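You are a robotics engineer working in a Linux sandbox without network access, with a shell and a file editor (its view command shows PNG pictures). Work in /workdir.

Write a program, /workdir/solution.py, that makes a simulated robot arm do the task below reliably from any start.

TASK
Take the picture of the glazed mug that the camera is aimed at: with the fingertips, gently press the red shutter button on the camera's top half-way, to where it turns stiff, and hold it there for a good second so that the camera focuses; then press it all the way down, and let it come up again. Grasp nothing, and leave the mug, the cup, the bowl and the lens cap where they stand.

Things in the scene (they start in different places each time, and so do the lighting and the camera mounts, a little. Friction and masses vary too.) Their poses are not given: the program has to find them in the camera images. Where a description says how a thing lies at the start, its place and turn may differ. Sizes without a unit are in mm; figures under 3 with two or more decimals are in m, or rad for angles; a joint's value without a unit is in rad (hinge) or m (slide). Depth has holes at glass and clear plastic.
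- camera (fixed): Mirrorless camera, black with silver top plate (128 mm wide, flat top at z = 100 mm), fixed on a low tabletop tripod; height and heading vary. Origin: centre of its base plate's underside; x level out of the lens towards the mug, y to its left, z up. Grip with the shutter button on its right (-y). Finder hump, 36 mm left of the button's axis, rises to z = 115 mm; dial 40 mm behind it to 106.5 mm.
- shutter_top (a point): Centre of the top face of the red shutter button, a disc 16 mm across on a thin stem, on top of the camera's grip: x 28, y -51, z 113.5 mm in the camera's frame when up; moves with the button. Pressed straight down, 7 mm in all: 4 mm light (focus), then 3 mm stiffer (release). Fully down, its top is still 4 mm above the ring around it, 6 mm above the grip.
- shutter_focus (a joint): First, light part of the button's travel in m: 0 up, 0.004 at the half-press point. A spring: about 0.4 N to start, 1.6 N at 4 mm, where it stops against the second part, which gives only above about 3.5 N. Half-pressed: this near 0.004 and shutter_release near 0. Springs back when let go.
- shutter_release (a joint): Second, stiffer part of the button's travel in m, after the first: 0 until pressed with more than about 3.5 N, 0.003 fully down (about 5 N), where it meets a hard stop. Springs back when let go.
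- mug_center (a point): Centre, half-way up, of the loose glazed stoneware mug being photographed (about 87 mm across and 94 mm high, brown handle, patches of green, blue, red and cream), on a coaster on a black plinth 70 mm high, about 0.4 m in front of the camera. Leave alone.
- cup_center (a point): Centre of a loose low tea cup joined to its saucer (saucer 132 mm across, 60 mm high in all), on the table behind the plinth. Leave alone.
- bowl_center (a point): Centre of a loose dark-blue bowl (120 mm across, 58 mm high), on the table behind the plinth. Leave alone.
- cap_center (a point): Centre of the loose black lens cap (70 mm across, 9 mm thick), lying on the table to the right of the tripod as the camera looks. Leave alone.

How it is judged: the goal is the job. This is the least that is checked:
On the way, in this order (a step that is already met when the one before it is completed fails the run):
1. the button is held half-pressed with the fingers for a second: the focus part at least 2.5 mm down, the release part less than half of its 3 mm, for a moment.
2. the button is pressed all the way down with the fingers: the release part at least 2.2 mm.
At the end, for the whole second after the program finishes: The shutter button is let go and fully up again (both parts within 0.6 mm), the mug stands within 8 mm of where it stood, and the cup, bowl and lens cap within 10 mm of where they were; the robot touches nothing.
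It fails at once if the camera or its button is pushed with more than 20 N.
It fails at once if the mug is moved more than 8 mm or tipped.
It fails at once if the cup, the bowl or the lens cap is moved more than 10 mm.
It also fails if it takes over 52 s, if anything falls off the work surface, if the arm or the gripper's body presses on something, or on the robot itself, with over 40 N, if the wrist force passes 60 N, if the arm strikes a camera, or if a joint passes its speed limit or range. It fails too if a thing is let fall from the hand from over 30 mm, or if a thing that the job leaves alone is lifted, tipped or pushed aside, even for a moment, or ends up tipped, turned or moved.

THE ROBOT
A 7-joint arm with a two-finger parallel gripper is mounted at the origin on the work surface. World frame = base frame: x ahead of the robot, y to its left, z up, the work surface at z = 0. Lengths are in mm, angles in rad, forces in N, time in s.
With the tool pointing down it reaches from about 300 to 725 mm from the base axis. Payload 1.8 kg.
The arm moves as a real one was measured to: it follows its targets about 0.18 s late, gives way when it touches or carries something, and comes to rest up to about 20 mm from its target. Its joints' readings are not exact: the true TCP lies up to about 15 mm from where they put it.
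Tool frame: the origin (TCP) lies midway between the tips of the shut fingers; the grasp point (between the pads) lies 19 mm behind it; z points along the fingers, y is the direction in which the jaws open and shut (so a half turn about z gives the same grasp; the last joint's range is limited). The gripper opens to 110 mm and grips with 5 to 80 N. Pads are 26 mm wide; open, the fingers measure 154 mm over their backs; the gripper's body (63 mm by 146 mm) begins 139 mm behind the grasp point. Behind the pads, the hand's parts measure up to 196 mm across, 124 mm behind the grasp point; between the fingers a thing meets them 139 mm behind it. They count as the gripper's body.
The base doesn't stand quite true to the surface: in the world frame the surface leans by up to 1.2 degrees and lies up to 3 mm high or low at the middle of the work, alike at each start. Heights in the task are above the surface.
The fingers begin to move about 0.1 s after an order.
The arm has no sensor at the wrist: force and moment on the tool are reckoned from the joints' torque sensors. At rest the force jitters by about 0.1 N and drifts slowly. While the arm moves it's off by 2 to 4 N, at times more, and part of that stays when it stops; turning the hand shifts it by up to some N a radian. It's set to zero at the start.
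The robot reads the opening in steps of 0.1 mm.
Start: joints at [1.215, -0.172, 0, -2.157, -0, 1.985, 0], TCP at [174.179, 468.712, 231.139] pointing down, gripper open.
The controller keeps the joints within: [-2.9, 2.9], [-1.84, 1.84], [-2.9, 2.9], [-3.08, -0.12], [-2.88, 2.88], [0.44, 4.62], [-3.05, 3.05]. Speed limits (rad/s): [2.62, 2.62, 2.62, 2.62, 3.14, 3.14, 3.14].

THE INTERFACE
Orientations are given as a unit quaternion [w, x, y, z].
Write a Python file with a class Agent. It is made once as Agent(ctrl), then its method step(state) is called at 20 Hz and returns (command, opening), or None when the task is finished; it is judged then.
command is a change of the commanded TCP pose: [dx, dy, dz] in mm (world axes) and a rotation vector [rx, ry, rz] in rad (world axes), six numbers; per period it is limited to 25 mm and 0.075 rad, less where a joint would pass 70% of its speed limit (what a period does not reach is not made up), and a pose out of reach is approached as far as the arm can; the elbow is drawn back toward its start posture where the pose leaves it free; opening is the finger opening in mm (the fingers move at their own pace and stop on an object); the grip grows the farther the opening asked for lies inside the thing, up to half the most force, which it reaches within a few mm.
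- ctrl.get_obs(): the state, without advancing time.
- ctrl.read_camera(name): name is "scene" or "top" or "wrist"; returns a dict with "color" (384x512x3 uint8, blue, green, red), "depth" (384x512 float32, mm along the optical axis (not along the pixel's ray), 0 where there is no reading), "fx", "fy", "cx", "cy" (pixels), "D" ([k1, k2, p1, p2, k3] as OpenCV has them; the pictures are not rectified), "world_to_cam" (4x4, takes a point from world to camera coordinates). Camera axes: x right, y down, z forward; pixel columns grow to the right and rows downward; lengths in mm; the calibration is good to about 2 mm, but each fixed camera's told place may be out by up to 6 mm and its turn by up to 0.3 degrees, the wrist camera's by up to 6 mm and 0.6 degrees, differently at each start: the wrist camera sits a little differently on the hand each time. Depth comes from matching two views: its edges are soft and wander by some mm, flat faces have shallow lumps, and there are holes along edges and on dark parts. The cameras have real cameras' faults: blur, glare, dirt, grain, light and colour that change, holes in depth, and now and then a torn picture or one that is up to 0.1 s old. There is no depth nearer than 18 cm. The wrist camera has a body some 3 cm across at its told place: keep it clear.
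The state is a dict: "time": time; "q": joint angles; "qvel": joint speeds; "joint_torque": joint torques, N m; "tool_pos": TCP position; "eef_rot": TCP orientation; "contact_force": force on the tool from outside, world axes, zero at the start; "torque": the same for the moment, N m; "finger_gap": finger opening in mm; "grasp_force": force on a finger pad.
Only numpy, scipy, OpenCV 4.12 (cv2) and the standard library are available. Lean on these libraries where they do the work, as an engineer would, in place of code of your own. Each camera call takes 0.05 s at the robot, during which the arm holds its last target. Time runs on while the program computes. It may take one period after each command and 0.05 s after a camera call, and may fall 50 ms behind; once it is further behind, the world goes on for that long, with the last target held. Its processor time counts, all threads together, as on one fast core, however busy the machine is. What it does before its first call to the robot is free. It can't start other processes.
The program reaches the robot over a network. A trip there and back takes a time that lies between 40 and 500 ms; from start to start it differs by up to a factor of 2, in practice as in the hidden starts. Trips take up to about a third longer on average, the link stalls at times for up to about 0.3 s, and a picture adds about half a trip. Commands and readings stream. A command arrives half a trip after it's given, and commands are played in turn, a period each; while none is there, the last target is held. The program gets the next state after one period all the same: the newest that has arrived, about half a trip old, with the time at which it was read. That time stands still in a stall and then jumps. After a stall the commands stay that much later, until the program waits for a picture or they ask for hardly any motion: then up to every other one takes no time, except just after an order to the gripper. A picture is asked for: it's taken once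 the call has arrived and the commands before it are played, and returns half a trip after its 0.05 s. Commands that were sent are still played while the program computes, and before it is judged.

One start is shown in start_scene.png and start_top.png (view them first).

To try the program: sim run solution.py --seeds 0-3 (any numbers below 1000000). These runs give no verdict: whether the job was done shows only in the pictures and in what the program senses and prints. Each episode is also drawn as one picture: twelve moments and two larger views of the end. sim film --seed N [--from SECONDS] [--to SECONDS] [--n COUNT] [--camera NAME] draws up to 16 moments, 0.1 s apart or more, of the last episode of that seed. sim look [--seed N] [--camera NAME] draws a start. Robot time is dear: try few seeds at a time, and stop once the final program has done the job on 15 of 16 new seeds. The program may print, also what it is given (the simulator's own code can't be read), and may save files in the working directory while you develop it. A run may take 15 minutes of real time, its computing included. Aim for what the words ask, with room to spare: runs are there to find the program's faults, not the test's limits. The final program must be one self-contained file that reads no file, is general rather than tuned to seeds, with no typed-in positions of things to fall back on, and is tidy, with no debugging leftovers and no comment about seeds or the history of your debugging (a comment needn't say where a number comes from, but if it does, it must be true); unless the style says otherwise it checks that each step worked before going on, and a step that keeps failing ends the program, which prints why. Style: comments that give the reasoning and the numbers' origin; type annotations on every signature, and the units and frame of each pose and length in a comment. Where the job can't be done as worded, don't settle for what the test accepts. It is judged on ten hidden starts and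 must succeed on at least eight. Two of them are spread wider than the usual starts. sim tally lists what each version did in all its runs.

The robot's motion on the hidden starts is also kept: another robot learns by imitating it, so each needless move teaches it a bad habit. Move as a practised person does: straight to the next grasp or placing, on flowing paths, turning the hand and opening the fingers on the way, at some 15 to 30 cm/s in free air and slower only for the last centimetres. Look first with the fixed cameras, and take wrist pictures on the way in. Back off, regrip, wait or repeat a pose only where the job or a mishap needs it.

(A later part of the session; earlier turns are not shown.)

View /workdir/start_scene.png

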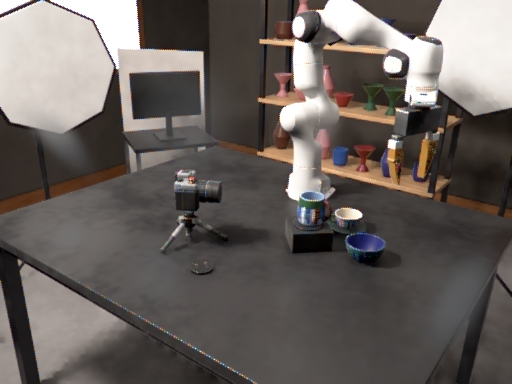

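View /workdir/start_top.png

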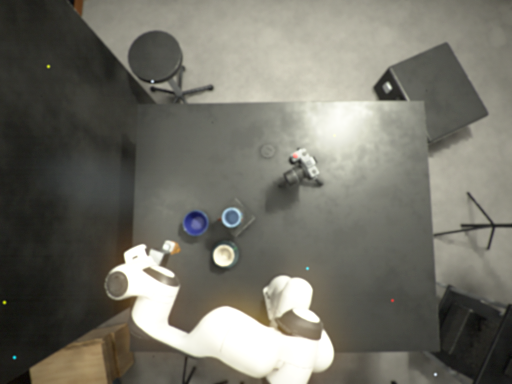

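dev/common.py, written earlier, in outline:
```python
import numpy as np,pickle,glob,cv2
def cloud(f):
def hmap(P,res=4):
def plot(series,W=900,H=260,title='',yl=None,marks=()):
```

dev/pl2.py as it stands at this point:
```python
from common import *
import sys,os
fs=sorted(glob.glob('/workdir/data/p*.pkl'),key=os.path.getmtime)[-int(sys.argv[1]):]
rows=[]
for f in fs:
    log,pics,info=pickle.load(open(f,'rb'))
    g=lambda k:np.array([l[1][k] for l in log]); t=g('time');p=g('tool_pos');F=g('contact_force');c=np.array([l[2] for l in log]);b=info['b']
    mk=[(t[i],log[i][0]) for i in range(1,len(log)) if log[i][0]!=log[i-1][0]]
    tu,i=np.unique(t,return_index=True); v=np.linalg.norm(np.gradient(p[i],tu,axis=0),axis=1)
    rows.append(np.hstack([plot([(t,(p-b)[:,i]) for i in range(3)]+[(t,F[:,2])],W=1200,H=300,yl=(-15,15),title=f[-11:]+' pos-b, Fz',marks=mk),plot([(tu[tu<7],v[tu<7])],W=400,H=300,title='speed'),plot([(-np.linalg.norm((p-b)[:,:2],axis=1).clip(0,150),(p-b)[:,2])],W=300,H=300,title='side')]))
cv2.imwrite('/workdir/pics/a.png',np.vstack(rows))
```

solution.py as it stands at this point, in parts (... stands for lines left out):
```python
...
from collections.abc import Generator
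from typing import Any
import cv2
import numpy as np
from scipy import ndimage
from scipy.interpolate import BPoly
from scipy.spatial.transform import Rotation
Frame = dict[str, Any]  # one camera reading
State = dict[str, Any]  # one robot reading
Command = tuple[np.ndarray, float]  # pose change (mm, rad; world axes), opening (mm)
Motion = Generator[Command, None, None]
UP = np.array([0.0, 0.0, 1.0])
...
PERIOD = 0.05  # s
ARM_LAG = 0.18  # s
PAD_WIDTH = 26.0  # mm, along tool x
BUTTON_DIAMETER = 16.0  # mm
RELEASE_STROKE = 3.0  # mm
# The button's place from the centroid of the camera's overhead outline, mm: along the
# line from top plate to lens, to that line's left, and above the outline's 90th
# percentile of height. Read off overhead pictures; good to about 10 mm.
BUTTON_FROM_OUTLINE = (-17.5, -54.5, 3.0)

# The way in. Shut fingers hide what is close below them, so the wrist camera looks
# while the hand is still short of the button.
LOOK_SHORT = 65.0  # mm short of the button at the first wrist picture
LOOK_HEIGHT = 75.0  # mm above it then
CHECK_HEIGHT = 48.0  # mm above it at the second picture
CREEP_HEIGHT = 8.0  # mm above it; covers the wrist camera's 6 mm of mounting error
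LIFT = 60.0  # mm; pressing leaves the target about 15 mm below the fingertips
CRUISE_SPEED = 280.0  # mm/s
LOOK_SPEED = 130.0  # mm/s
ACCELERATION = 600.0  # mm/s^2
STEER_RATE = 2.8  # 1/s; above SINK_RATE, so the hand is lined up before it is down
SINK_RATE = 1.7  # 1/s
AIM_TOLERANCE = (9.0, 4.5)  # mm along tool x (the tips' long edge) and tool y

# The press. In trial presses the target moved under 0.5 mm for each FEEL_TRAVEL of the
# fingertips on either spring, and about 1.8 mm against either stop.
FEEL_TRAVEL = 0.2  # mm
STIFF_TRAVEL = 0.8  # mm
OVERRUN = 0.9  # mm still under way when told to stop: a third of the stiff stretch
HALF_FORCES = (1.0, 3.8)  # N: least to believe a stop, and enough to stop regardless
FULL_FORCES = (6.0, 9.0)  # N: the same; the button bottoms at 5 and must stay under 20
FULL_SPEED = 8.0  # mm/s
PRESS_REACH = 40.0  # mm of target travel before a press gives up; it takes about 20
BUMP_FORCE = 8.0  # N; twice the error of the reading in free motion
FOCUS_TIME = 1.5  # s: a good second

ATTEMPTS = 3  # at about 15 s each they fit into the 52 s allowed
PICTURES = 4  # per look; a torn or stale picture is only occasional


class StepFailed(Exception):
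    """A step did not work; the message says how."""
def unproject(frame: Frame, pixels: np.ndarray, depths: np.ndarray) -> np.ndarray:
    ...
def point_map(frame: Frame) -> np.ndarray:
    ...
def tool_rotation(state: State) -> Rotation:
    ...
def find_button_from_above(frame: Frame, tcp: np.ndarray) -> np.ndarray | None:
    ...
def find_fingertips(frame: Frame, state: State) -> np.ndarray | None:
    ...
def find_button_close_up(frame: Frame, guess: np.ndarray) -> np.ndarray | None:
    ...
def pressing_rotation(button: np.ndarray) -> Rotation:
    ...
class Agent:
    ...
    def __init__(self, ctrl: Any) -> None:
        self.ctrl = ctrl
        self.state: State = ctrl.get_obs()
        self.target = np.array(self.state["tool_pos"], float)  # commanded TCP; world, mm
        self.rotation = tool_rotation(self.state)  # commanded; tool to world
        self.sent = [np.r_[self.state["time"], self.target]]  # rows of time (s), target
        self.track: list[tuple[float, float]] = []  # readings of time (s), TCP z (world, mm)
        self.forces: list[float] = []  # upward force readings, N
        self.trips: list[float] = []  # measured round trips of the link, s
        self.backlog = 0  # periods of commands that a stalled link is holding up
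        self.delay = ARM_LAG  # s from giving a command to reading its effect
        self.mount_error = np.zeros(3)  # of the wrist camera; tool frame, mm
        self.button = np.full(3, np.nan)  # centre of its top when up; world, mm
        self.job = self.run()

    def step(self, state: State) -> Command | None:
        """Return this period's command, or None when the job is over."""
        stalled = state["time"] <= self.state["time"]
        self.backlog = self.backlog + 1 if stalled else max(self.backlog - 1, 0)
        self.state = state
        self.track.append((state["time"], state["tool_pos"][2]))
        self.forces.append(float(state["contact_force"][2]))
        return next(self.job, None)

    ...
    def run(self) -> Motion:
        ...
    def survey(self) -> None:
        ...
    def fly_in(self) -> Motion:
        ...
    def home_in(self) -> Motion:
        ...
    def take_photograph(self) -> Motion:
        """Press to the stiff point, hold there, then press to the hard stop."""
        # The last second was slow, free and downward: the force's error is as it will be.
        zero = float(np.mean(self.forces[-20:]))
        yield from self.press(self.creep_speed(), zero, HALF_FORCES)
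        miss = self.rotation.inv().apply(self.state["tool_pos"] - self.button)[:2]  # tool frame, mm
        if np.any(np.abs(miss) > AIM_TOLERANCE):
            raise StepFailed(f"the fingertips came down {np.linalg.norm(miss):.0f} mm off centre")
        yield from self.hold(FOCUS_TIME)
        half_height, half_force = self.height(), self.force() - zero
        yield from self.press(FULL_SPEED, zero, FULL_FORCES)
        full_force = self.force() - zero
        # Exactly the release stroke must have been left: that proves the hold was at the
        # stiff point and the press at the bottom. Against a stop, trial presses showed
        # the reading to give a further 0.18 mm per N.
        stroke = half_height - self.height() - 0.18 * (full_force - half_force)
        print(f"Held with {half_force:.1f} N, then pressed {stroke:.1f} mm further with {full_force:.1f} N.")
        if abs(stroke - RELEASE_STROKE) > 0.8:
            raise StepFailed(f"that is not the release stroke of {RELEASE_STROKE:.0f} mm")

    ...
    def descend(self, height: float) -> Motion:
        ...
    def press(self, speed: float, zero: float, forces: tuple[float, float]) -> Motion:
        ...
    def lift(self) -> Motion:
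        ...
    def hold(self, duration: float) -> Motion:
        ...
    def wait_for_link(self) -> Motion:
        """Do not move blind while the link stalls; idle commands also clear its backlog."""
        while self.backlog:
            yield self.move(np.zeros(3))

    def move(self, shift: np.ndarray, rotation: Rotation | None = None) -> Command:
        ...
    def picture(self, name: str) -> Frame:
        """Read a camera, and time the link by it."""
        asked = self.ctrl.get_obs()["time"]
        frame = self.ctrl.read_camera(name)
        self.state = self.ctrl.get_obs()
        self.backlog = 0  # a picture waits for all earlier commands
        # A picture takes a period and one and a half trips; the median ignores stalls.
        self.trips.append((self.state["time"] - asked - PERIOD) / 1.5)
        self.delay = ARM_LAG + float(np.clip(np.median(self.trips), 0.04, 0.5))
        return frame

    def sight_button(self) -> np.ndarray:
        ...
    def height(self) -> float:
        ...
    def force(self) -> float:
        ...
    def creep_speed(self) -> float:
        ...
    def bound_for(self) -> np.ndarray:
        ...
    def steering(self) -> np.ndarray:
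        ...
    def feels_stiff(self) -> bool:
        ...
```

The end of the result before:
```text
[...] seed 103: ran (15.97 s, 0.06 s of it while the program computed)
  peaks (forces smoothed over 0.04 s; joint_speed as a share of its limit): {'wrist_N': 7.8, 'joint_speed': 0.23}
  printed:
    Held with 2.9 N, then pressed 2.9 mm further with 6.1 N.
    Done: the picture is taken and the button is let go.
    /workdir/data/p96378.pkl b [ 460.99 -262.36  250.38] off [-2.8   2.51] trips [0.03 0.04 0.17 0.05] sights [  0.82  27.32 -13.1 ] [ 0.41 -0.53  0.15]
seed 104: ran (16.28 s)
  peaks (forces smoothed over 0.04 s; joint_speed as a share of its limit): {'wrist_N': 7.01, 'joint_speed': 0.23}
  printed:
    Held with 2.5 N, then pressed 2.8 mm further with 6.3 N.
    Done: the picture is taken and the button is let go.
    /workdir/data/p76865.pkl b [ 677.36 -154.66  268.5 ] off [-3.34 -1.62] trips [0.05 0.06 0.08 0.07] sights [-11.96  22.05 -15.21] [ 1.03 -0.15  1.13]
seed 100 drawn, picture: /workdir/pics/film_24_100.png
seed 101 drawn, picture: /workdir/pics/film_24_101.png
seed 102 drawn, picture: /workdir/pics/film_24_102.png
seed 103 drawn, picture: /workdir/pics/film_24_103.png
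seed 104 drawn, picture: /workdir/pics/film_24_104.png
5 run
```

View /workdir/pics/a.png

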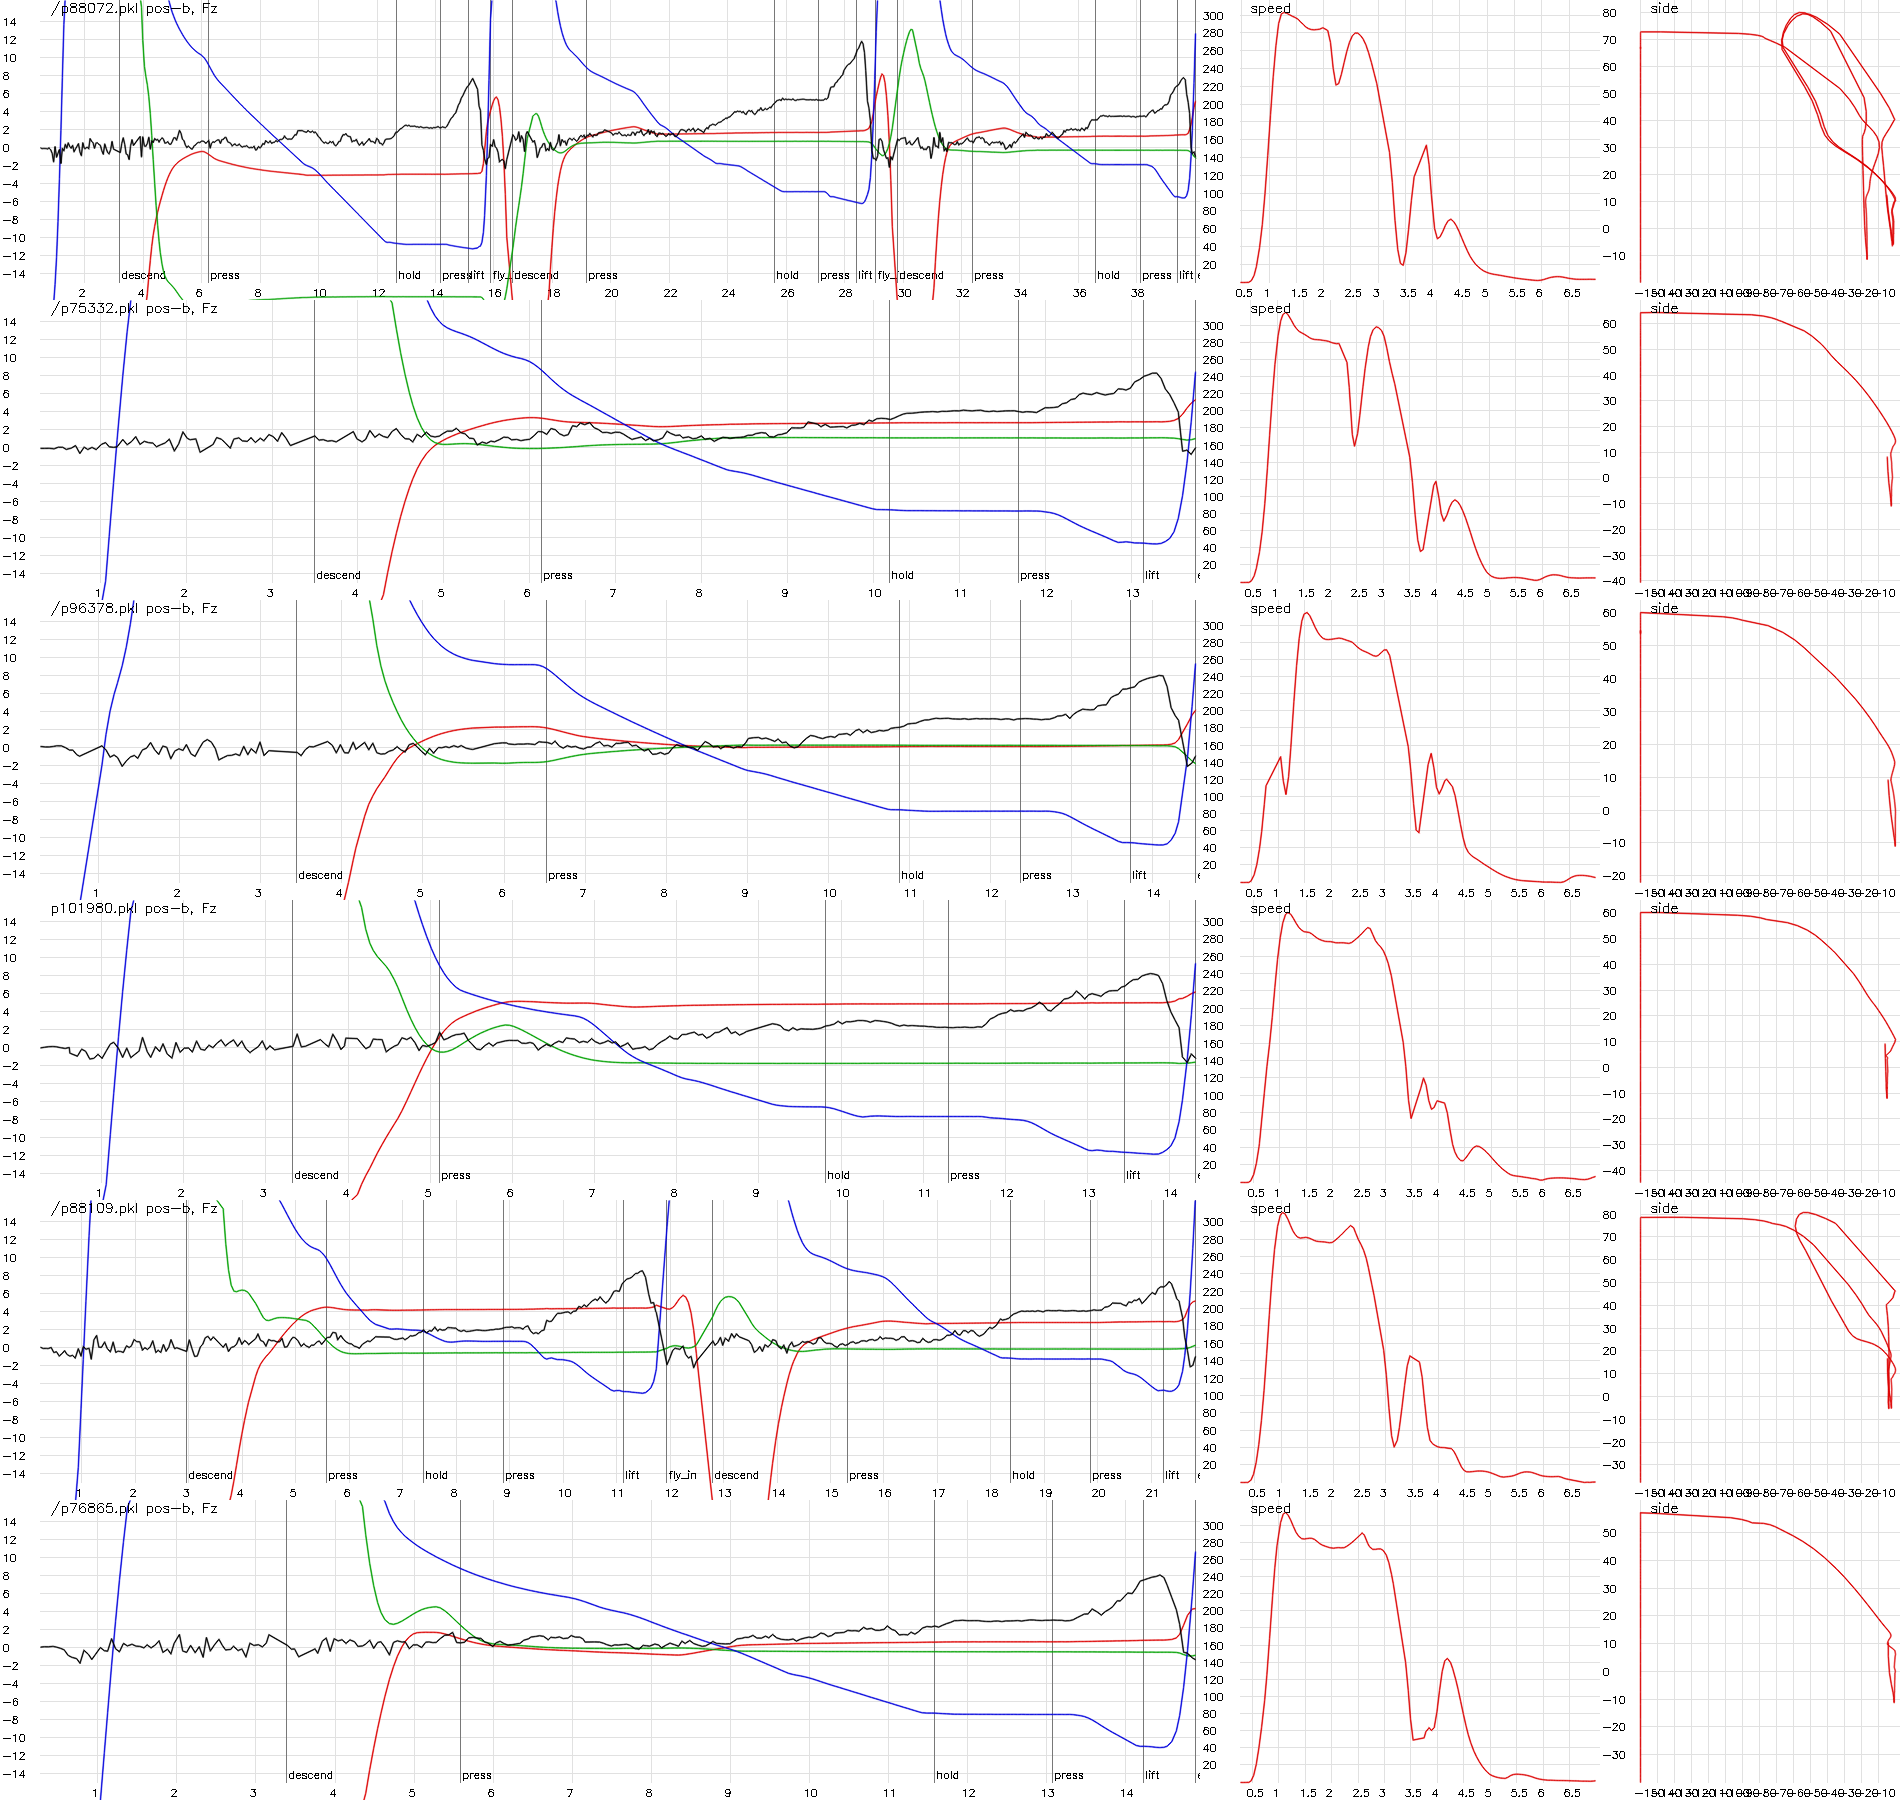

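```bash
cd /workdir; cat > dev/v.py <<'E'
from common import *
rows=[]
for f,a,b_ in(('p101980',5,14),('p88109',4.5,11.5),('p96378',4.5,14),('p76865',5,14.5)):
    log,pics,info=pickle.load(open('/workdir/data/%s.pkl'%f,'rb')); log=[l for l in log if a<l[1]['time']<b_]
    g=lambda k:np.array([l[1][k] for l in log]); t=g('time');p=g('tool_pos');F=g('contact_force');tq=g('joint_torque');q=g('q');c=np.array([l[2] for l in log]);b=info['b']
    mk=[(t[i],log[i][0]) for i in range(1,len(log)) if log[i][0]!=log[i-1][0]]
    print(f,t[1:][np.diff(t)==0],t[1:][np.diff(t)>.09])
    rows.append(np.hstack([plot([(t,(p-b)[:,2]),(t,(c-b)[:,2]),(t,(p-b)[:,0]),(t,(c-b)[:,0])],W=630,H=380,title=f+' z, cmd z, x, cmd x',marks=mk),plot([(t,q[:,i]-q[0,i]) for i in (1,3,5,4)],W=630,H=380,title='q2 q4 q6 q5',marks=mk),plot([(t,F[:,i]-F[:20,i].mean()) for i in range(3)]+[(t,tq[:,5])],W=630,H=380,title='F, tau6',marks=mk)]))
cv2.imwrite('/workdir/pics/a.png',np.vstack(rows))
E
python3 dev/v.py
```

View /workdir/pics/a.png

```text
p101980 [8.84 8.84 8.84 8.84 8.84] [9.16]
p88109 [6.48 6.48 6.48 6.48] [6.74]
p96378 [5.61 5.61 5.61 5.61] [5.88]
p76865 [7.16] [7.28]
```

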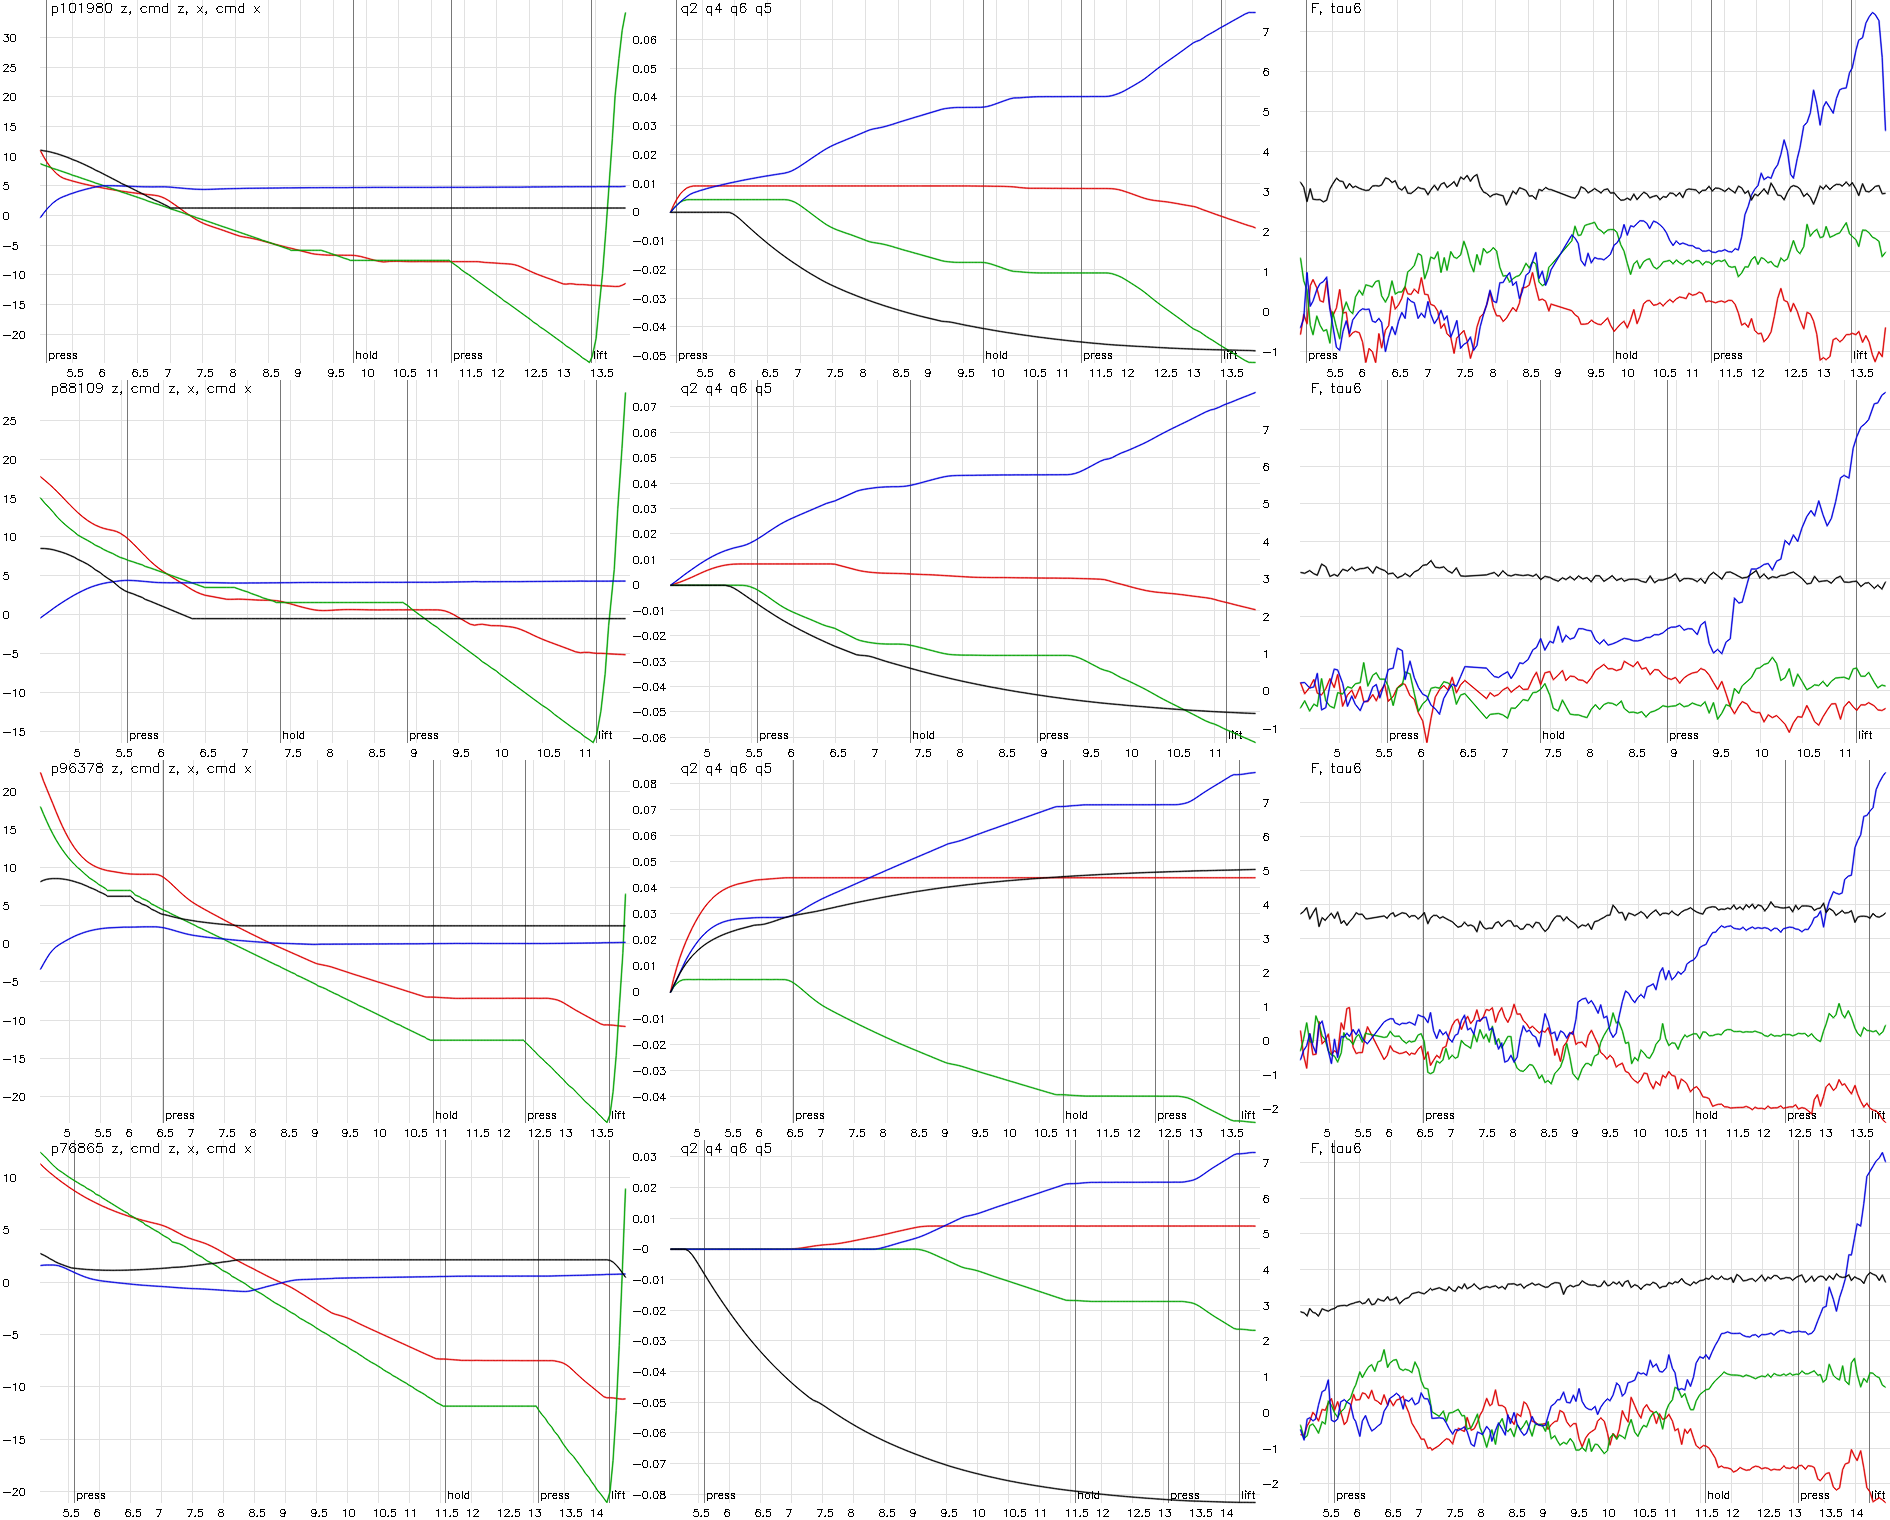

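```bash
cd /workdir; cat > dev/v.py <<'E'
from common import *
import os
rows=[];ser=[];ser2=[]
for f in sorted(glob.glob('/workdir/data/p*.pkl'),key=os.path.getmtime):
    log,pics,info=pickle.load(open(f,'rb'))
    g=lambda k:np.array([l[1][k] for l in log]); t=g('time');p=g('tool_pos');c=np.array([l[2] for l in log]);ph=np.array([l[0] for l in log])
    n=14; ds=np.arange(.1,.6,.01); e=[np.abs(np.interp(t[:n]-d+.05,t,c[:,1]-c[0,1])-(p[:n,1]-p[0,1])).sum() for d in ds]
    i=np.nonzero(ph=='hold')[0][-1]+1; z=p[:,2]
    ser.append((t[i:i+14]-t[i],z[i]-z[i:i+14]))
    j=i
    while ph[j-1]=='hold': j-=1
    ser2.append((t[j-5:j+14]-t[j],z[j]-z[j-5:j+14]))
    print(f[-11:],round(info['delay'],3),'fly fit',ds[np.argmin(e)].round(2))
    dn=np.maximum.accumulate(-z*(ph!='fly_in')-1e3*(ph=='fly_in'))
    k=np.nonzero(ph=='press')[0][0];m=np.nonzero(ph=='hold')[0][10];S=[]
    for d in (.25,.3,.35,.4):
        act=np.interp(t-d,t,c[:,2]);S.append((t[k:m],(np.interp(dn-.2,dn,act)-act)[k:m]))
    rows.append(plot(S,W=630,yl=(0,2),title=f[-11:],marks=[(x,'s') for x in t[k+1:m][np.diff(t[k:m])==0]]))
rows+=[plot(ser[2:],W=630,yl=(0,.4),title='restart'),plot(ser2[2:],W=630,yl=(-.3,.3),title='stop')];rows.append(rows[-1]*0)
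cv2.imwrite('/workdir/pics/a.png',np.vstack([np.hstack(rows[i:i+3]) for i in range(0,12,3)]))
E
python3 dev/v.py
```

View /workdir/pics/a.png

```text
/p97013.pkl 0.233 fly fit 0.42
p106363.pkl 0.263 fly fit 0.44
/p99359.pkl 0.252 fly fit 0.44
/p88072.pkl 0.244 fly fit 0.42
/p75332.pkl 0.238 fly fit 0.43
/p96378.pkl 0.227 fly fit 0.42
p101980.pkl 0.238 fly fit 0.44
/p88109.pkl 0.236 fly fit 0.41
/p76865.pkl 0.247 fly fit 0.44
```

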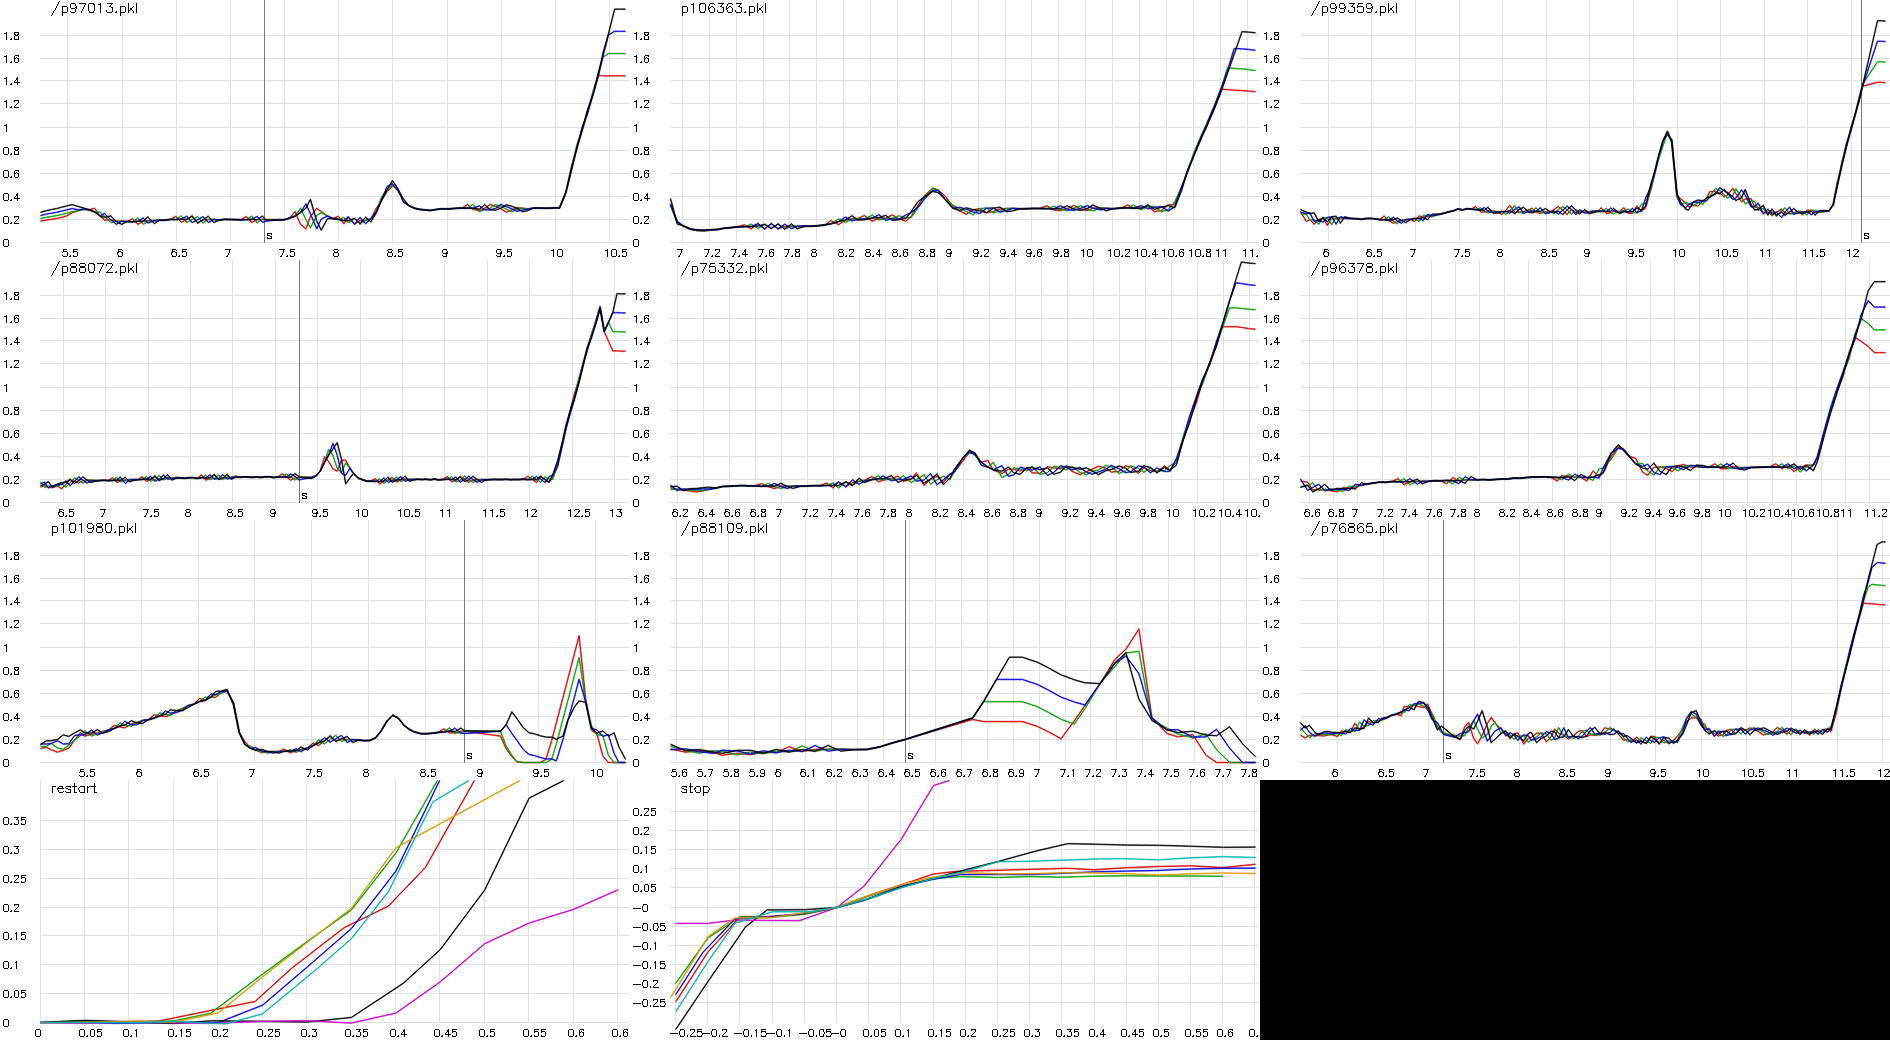

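```bash
cd /workdir; python3 - <<'E'
s=open('/workdir/solution.py').read()
def rep(x,y):
    global s
    assert s.count(x)==1,x
    s=s.replace(x,y)
rep('LOOK_SHORT = 65.0','LOOK_SHORT = 50.0');rep('LOOK_HEIGHT = 75.0','LOOK_HEIGHT = 85.0');rep('CHECK_HEIGHT = 48.0','CHECK_HEIGHT = 58.0')
rep('''# The press. In trial presses the target moved under 0.5 mm for each FEEL_TRAVEL of the
# fingertips on either spring, and about 1.8 mm against either stop.''','''# The press. In trial presses, for each FEEL_TRAVEL of the fingertips the target moved
# about 0.3 mm on either spring, up to 1 mm at first touch, and 1.8 mm against a stop.''')
rep('STIFF_TRAVEL = 0.8','STIFF_TRAVEL = 1.1');rep('OVERRUN = 0.9','OVERRUN = 1.0');rep('(1.0, 3.8)','(1.0, 3.3)')
rep('FULL_SPEED = 8.0  # mm/s\n','MID_FORCE = 2.6  # N, midway between the light spring\'s 1.6 and the stiff one\'s 3.5\nFULL_SPEED = 8.0  # mm/s\n')
rep('FOCUS_TIME = 1.5  # s: a good second\n','SETTLE_TIME = 0.45  # s for the hand to come to rest\nFOCUS_TIME = 1.1  # s of holding after that: a good second\n')
rep('''        self.backlog = 0  # periods of commands that a stalled link is holding up
''','''        self.stalled = False  # whether the link is stalled now
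        self.late = False  # whether a stall has left the commands playing late
''')
rep('''        stalled = state["time"] <= self.state["time"]
        self.backlog = self.backlog + 1 if stalled else max(self.backlog - 1, 0)
''','''        self.stalled = bool(self.track) and state["time"] <= self.track[-1][0]
        self.late = self.late or self.stalled
''')
rep('''        yield from self.press(self.creep_speed(), zero, HALF_FORCES)
        miss = self.rotation.inv().apply(self.state["tool_pos"] - self.button)[:2]  # tool frame, mm
        if np.any(np.abs(miss) > AIM_TOLERANCE):
            raise StepFailed(f"the fingertips came down {np.linalg.norm(miss):.0f} mm off centre")
''','''        yield from self.half_press(zero)
''')
rep('''    # Motions
''','''    def half_press(self, zero: float) -> Motion:
        """Come to rest at the stiff point; zero (N) is the force reading in free air."""
        for _ in range(ATTEMPTS):
            yield from self.press(self.creep_speed(), zero, HALF_FORCES)
            stopped_at = self.height()
            yield from self.hold(SETTLE_TIME)
            # The stop takes up nearly all the overrun, while the light spring gives way
            # to two thirds of it: then it was only joint friction, and the press goes on.
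            if stopped_at - self.height() < OVERRUN / 3 or self.force() - zero > MID_FORCE:
                break
        else:
            raise StepFailed("the button did not turn stiff")
        miss = self.rotation.inv().apply(self.state["tool_pos"] - self.button)[:2]  # tool frame, mm
        if np.any(np.abs(miss) > AIM_TOLERANCE):
            raise StepFailed(f"the fingertips came down {np.linalg.norm(miss):.0f} mm off centre")

    # Motions
''')
rep('''        """Do not move blind while the link stalls; idle commands also clear its backlog."""
        while self.backlog:
            yield self.move(np.zeros(3))
''','''        """Do not move blind while the link stalls, and get back in step afterwards."""
        while self.stalled:
            yield self.move(np.zeros(3))
        if self.late:  # late commands would feel like a stiff button; a picture waits them out
            self.picture("wrist")
''')
rep('''        self.backlog = 0  # a picture waits for all earlier commands
        # A picture takes a period and one and a half trips; the median ignores stalls.
        self.trips.append((self.state["time"] - asked - PERIOD) / 1.5)
        self.delay = ARM_LAG + float(np.clip(np.median(self.trips), 0.04, 0.5))
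''','''        if not self.late:
            # A picture takes a period and one and a half trips; the median ignores stalls.
            self.trips.append((self.state["time"] - asked - PERIOD) / 1.5)
            self.delay = ARM_LAG + PERIOD + float(np.clip(np.median(self.trips), 0.04, 0.5))
        self.late = False
''')
open('/workdir/solution.py','w').write(s)
E
mkdir -p data/old; mv data/p*.pkl data/old/
cat solution.py dev/tail.py > dev/logged.py; sim run dev/logged.py --seeds 101,102,105,106,107,108; python3 dev/pl2.py 6
```

View /workdir/pics/a.png

```text
seed 101: ran (16.88 s)
  peaks (forces smoothed over 0.04 s; joint_speed as a share of its limit): {'wrist_N': 6.09, 'joint_speed': 0.22}
  printed:
    Held with 2.4 N, then pressed 2.8 mm further with 6.2 N.
    Done: the picture is taken and the button is let go.
    /workdir/data/p101980.pkl b [ 605.76 -186.35  272.81] off [-3.27  0.53] trips [0.04 0.06 0.08 0.06] sights [ -4.13  14.71 -11.43] [ 0.82 -0.22  0.32]
seed 102: ran (15.23 s)
  peaks (forces smoothed over 0.04 s; joint_speed as a share of its limit): {'wrist_N': 6.77, 'joint_speed': 0.22}
  printed:
    Held with 2.5 N, then pressed 3.1 mm further with 6.1 N.
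    Done: the picture is taken and the button is let go.
    /workdir/data/p88109.pkl b [641.76 -37.11 266.52] off [ 2.16 -0.79] trips [0.03 0.05 0.06 0.06 0.04 0.06] sights [-6.53 12.93  6.85] [ 1.6  -0.52  1.57] [ 2.13 -3.76  0.17] [ 0.21 -0.12  0.56]
seed 105: ran (15.91 s)
  peaks (forces smoothed over 0.04 s; joint_speed as a share of its limit): {'wrist_N': 7.23, 'joint_speed': 0.23}
  printed:
    Held with 2.1 N, then pressed 3.1 mm further with 6.1 N.
    Done: the picture is taken and the button is let go.
    /workdir/data/p106622.pkl b [647.7  -51.18 270.22] off [0.25 4.94] trips [0.03 0.06 0.1  0.04] sights [-2.3  24.38 -4.22] [0.75 0.42 0.65]
seed 106: ran (16.94 s)
  peaks (forces smoothed over 0.04 s; joint_speed as a share of its limit): {'wrist_N': 7.85, 'joint_speed': 0.19}
  printed:
    Held with 2.1 N, then pressed 3.0 mm further with 6.1 N.
    Done: the picture is taken and the button is let go.
    /workdir/data/p107922.pkl b [ 579.7  -139.25  253.41] off [ 0.37 -0.18] trips [0.04 0.04] sights [ -7.34   8.68 -10.92] [ 0.61 -0.13  0.58]
seed 107: ran (14.57 s, 0.06 s of it while the program computed)
  peaks (forces smoothed over 0.04 s; joint_speed as a share of its limit): {'wrist_N': 7.03, 'joint_speed': 0.24}
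  printed:
    Held with 2.3 N, then pressed 2.8 mm further with 6.2 N.
    Done: the picture is taken and the button is let go.
    /workdir/data/p69963.pkl b [ 456.7  -253.5   249.16] off [-0.38  1.16] trips [0.03 0.04 0.04] sights [-1.38 13.64 -3.18] [ 0.77 -0.06  0.8 ]
seed 108: ran (14.76 s)
  peaks (forces smoothed over 0.04 s; joint_speed as a share of its limit): {'wrist_N': 6.87, 'joint_speed': 0.22}
  printed:
    Held with 2.2 N, then pressed 2.8 mm further with 6.0 N.
    Done: the picture is taken and the button is let go.
    /workdir/data/p84348.pkl b [ 507.69 -171.4   251.15] off [-4.85 -0.79] trips [0.03 0.04 0.06] sights [-7.08  7.58  1.62] [ 0.78 -0.24  1.1 ]
seed 101 drawn, picture: /workdir/pics/film_30_101.png
seed 102 drawn, picture: /workdir/pics/film_30_102.png
seed 105 drawn, picture: /workdir/pics/film_30_105.png
seed 106 drawn, picture: /workdir/pics/film_30_106.png
seed 107 drawn, picture: /workdir/pics/film_30_107.png
seed 108 drawn, picture: /workdir/pics/film_30_108.png
6 run
```

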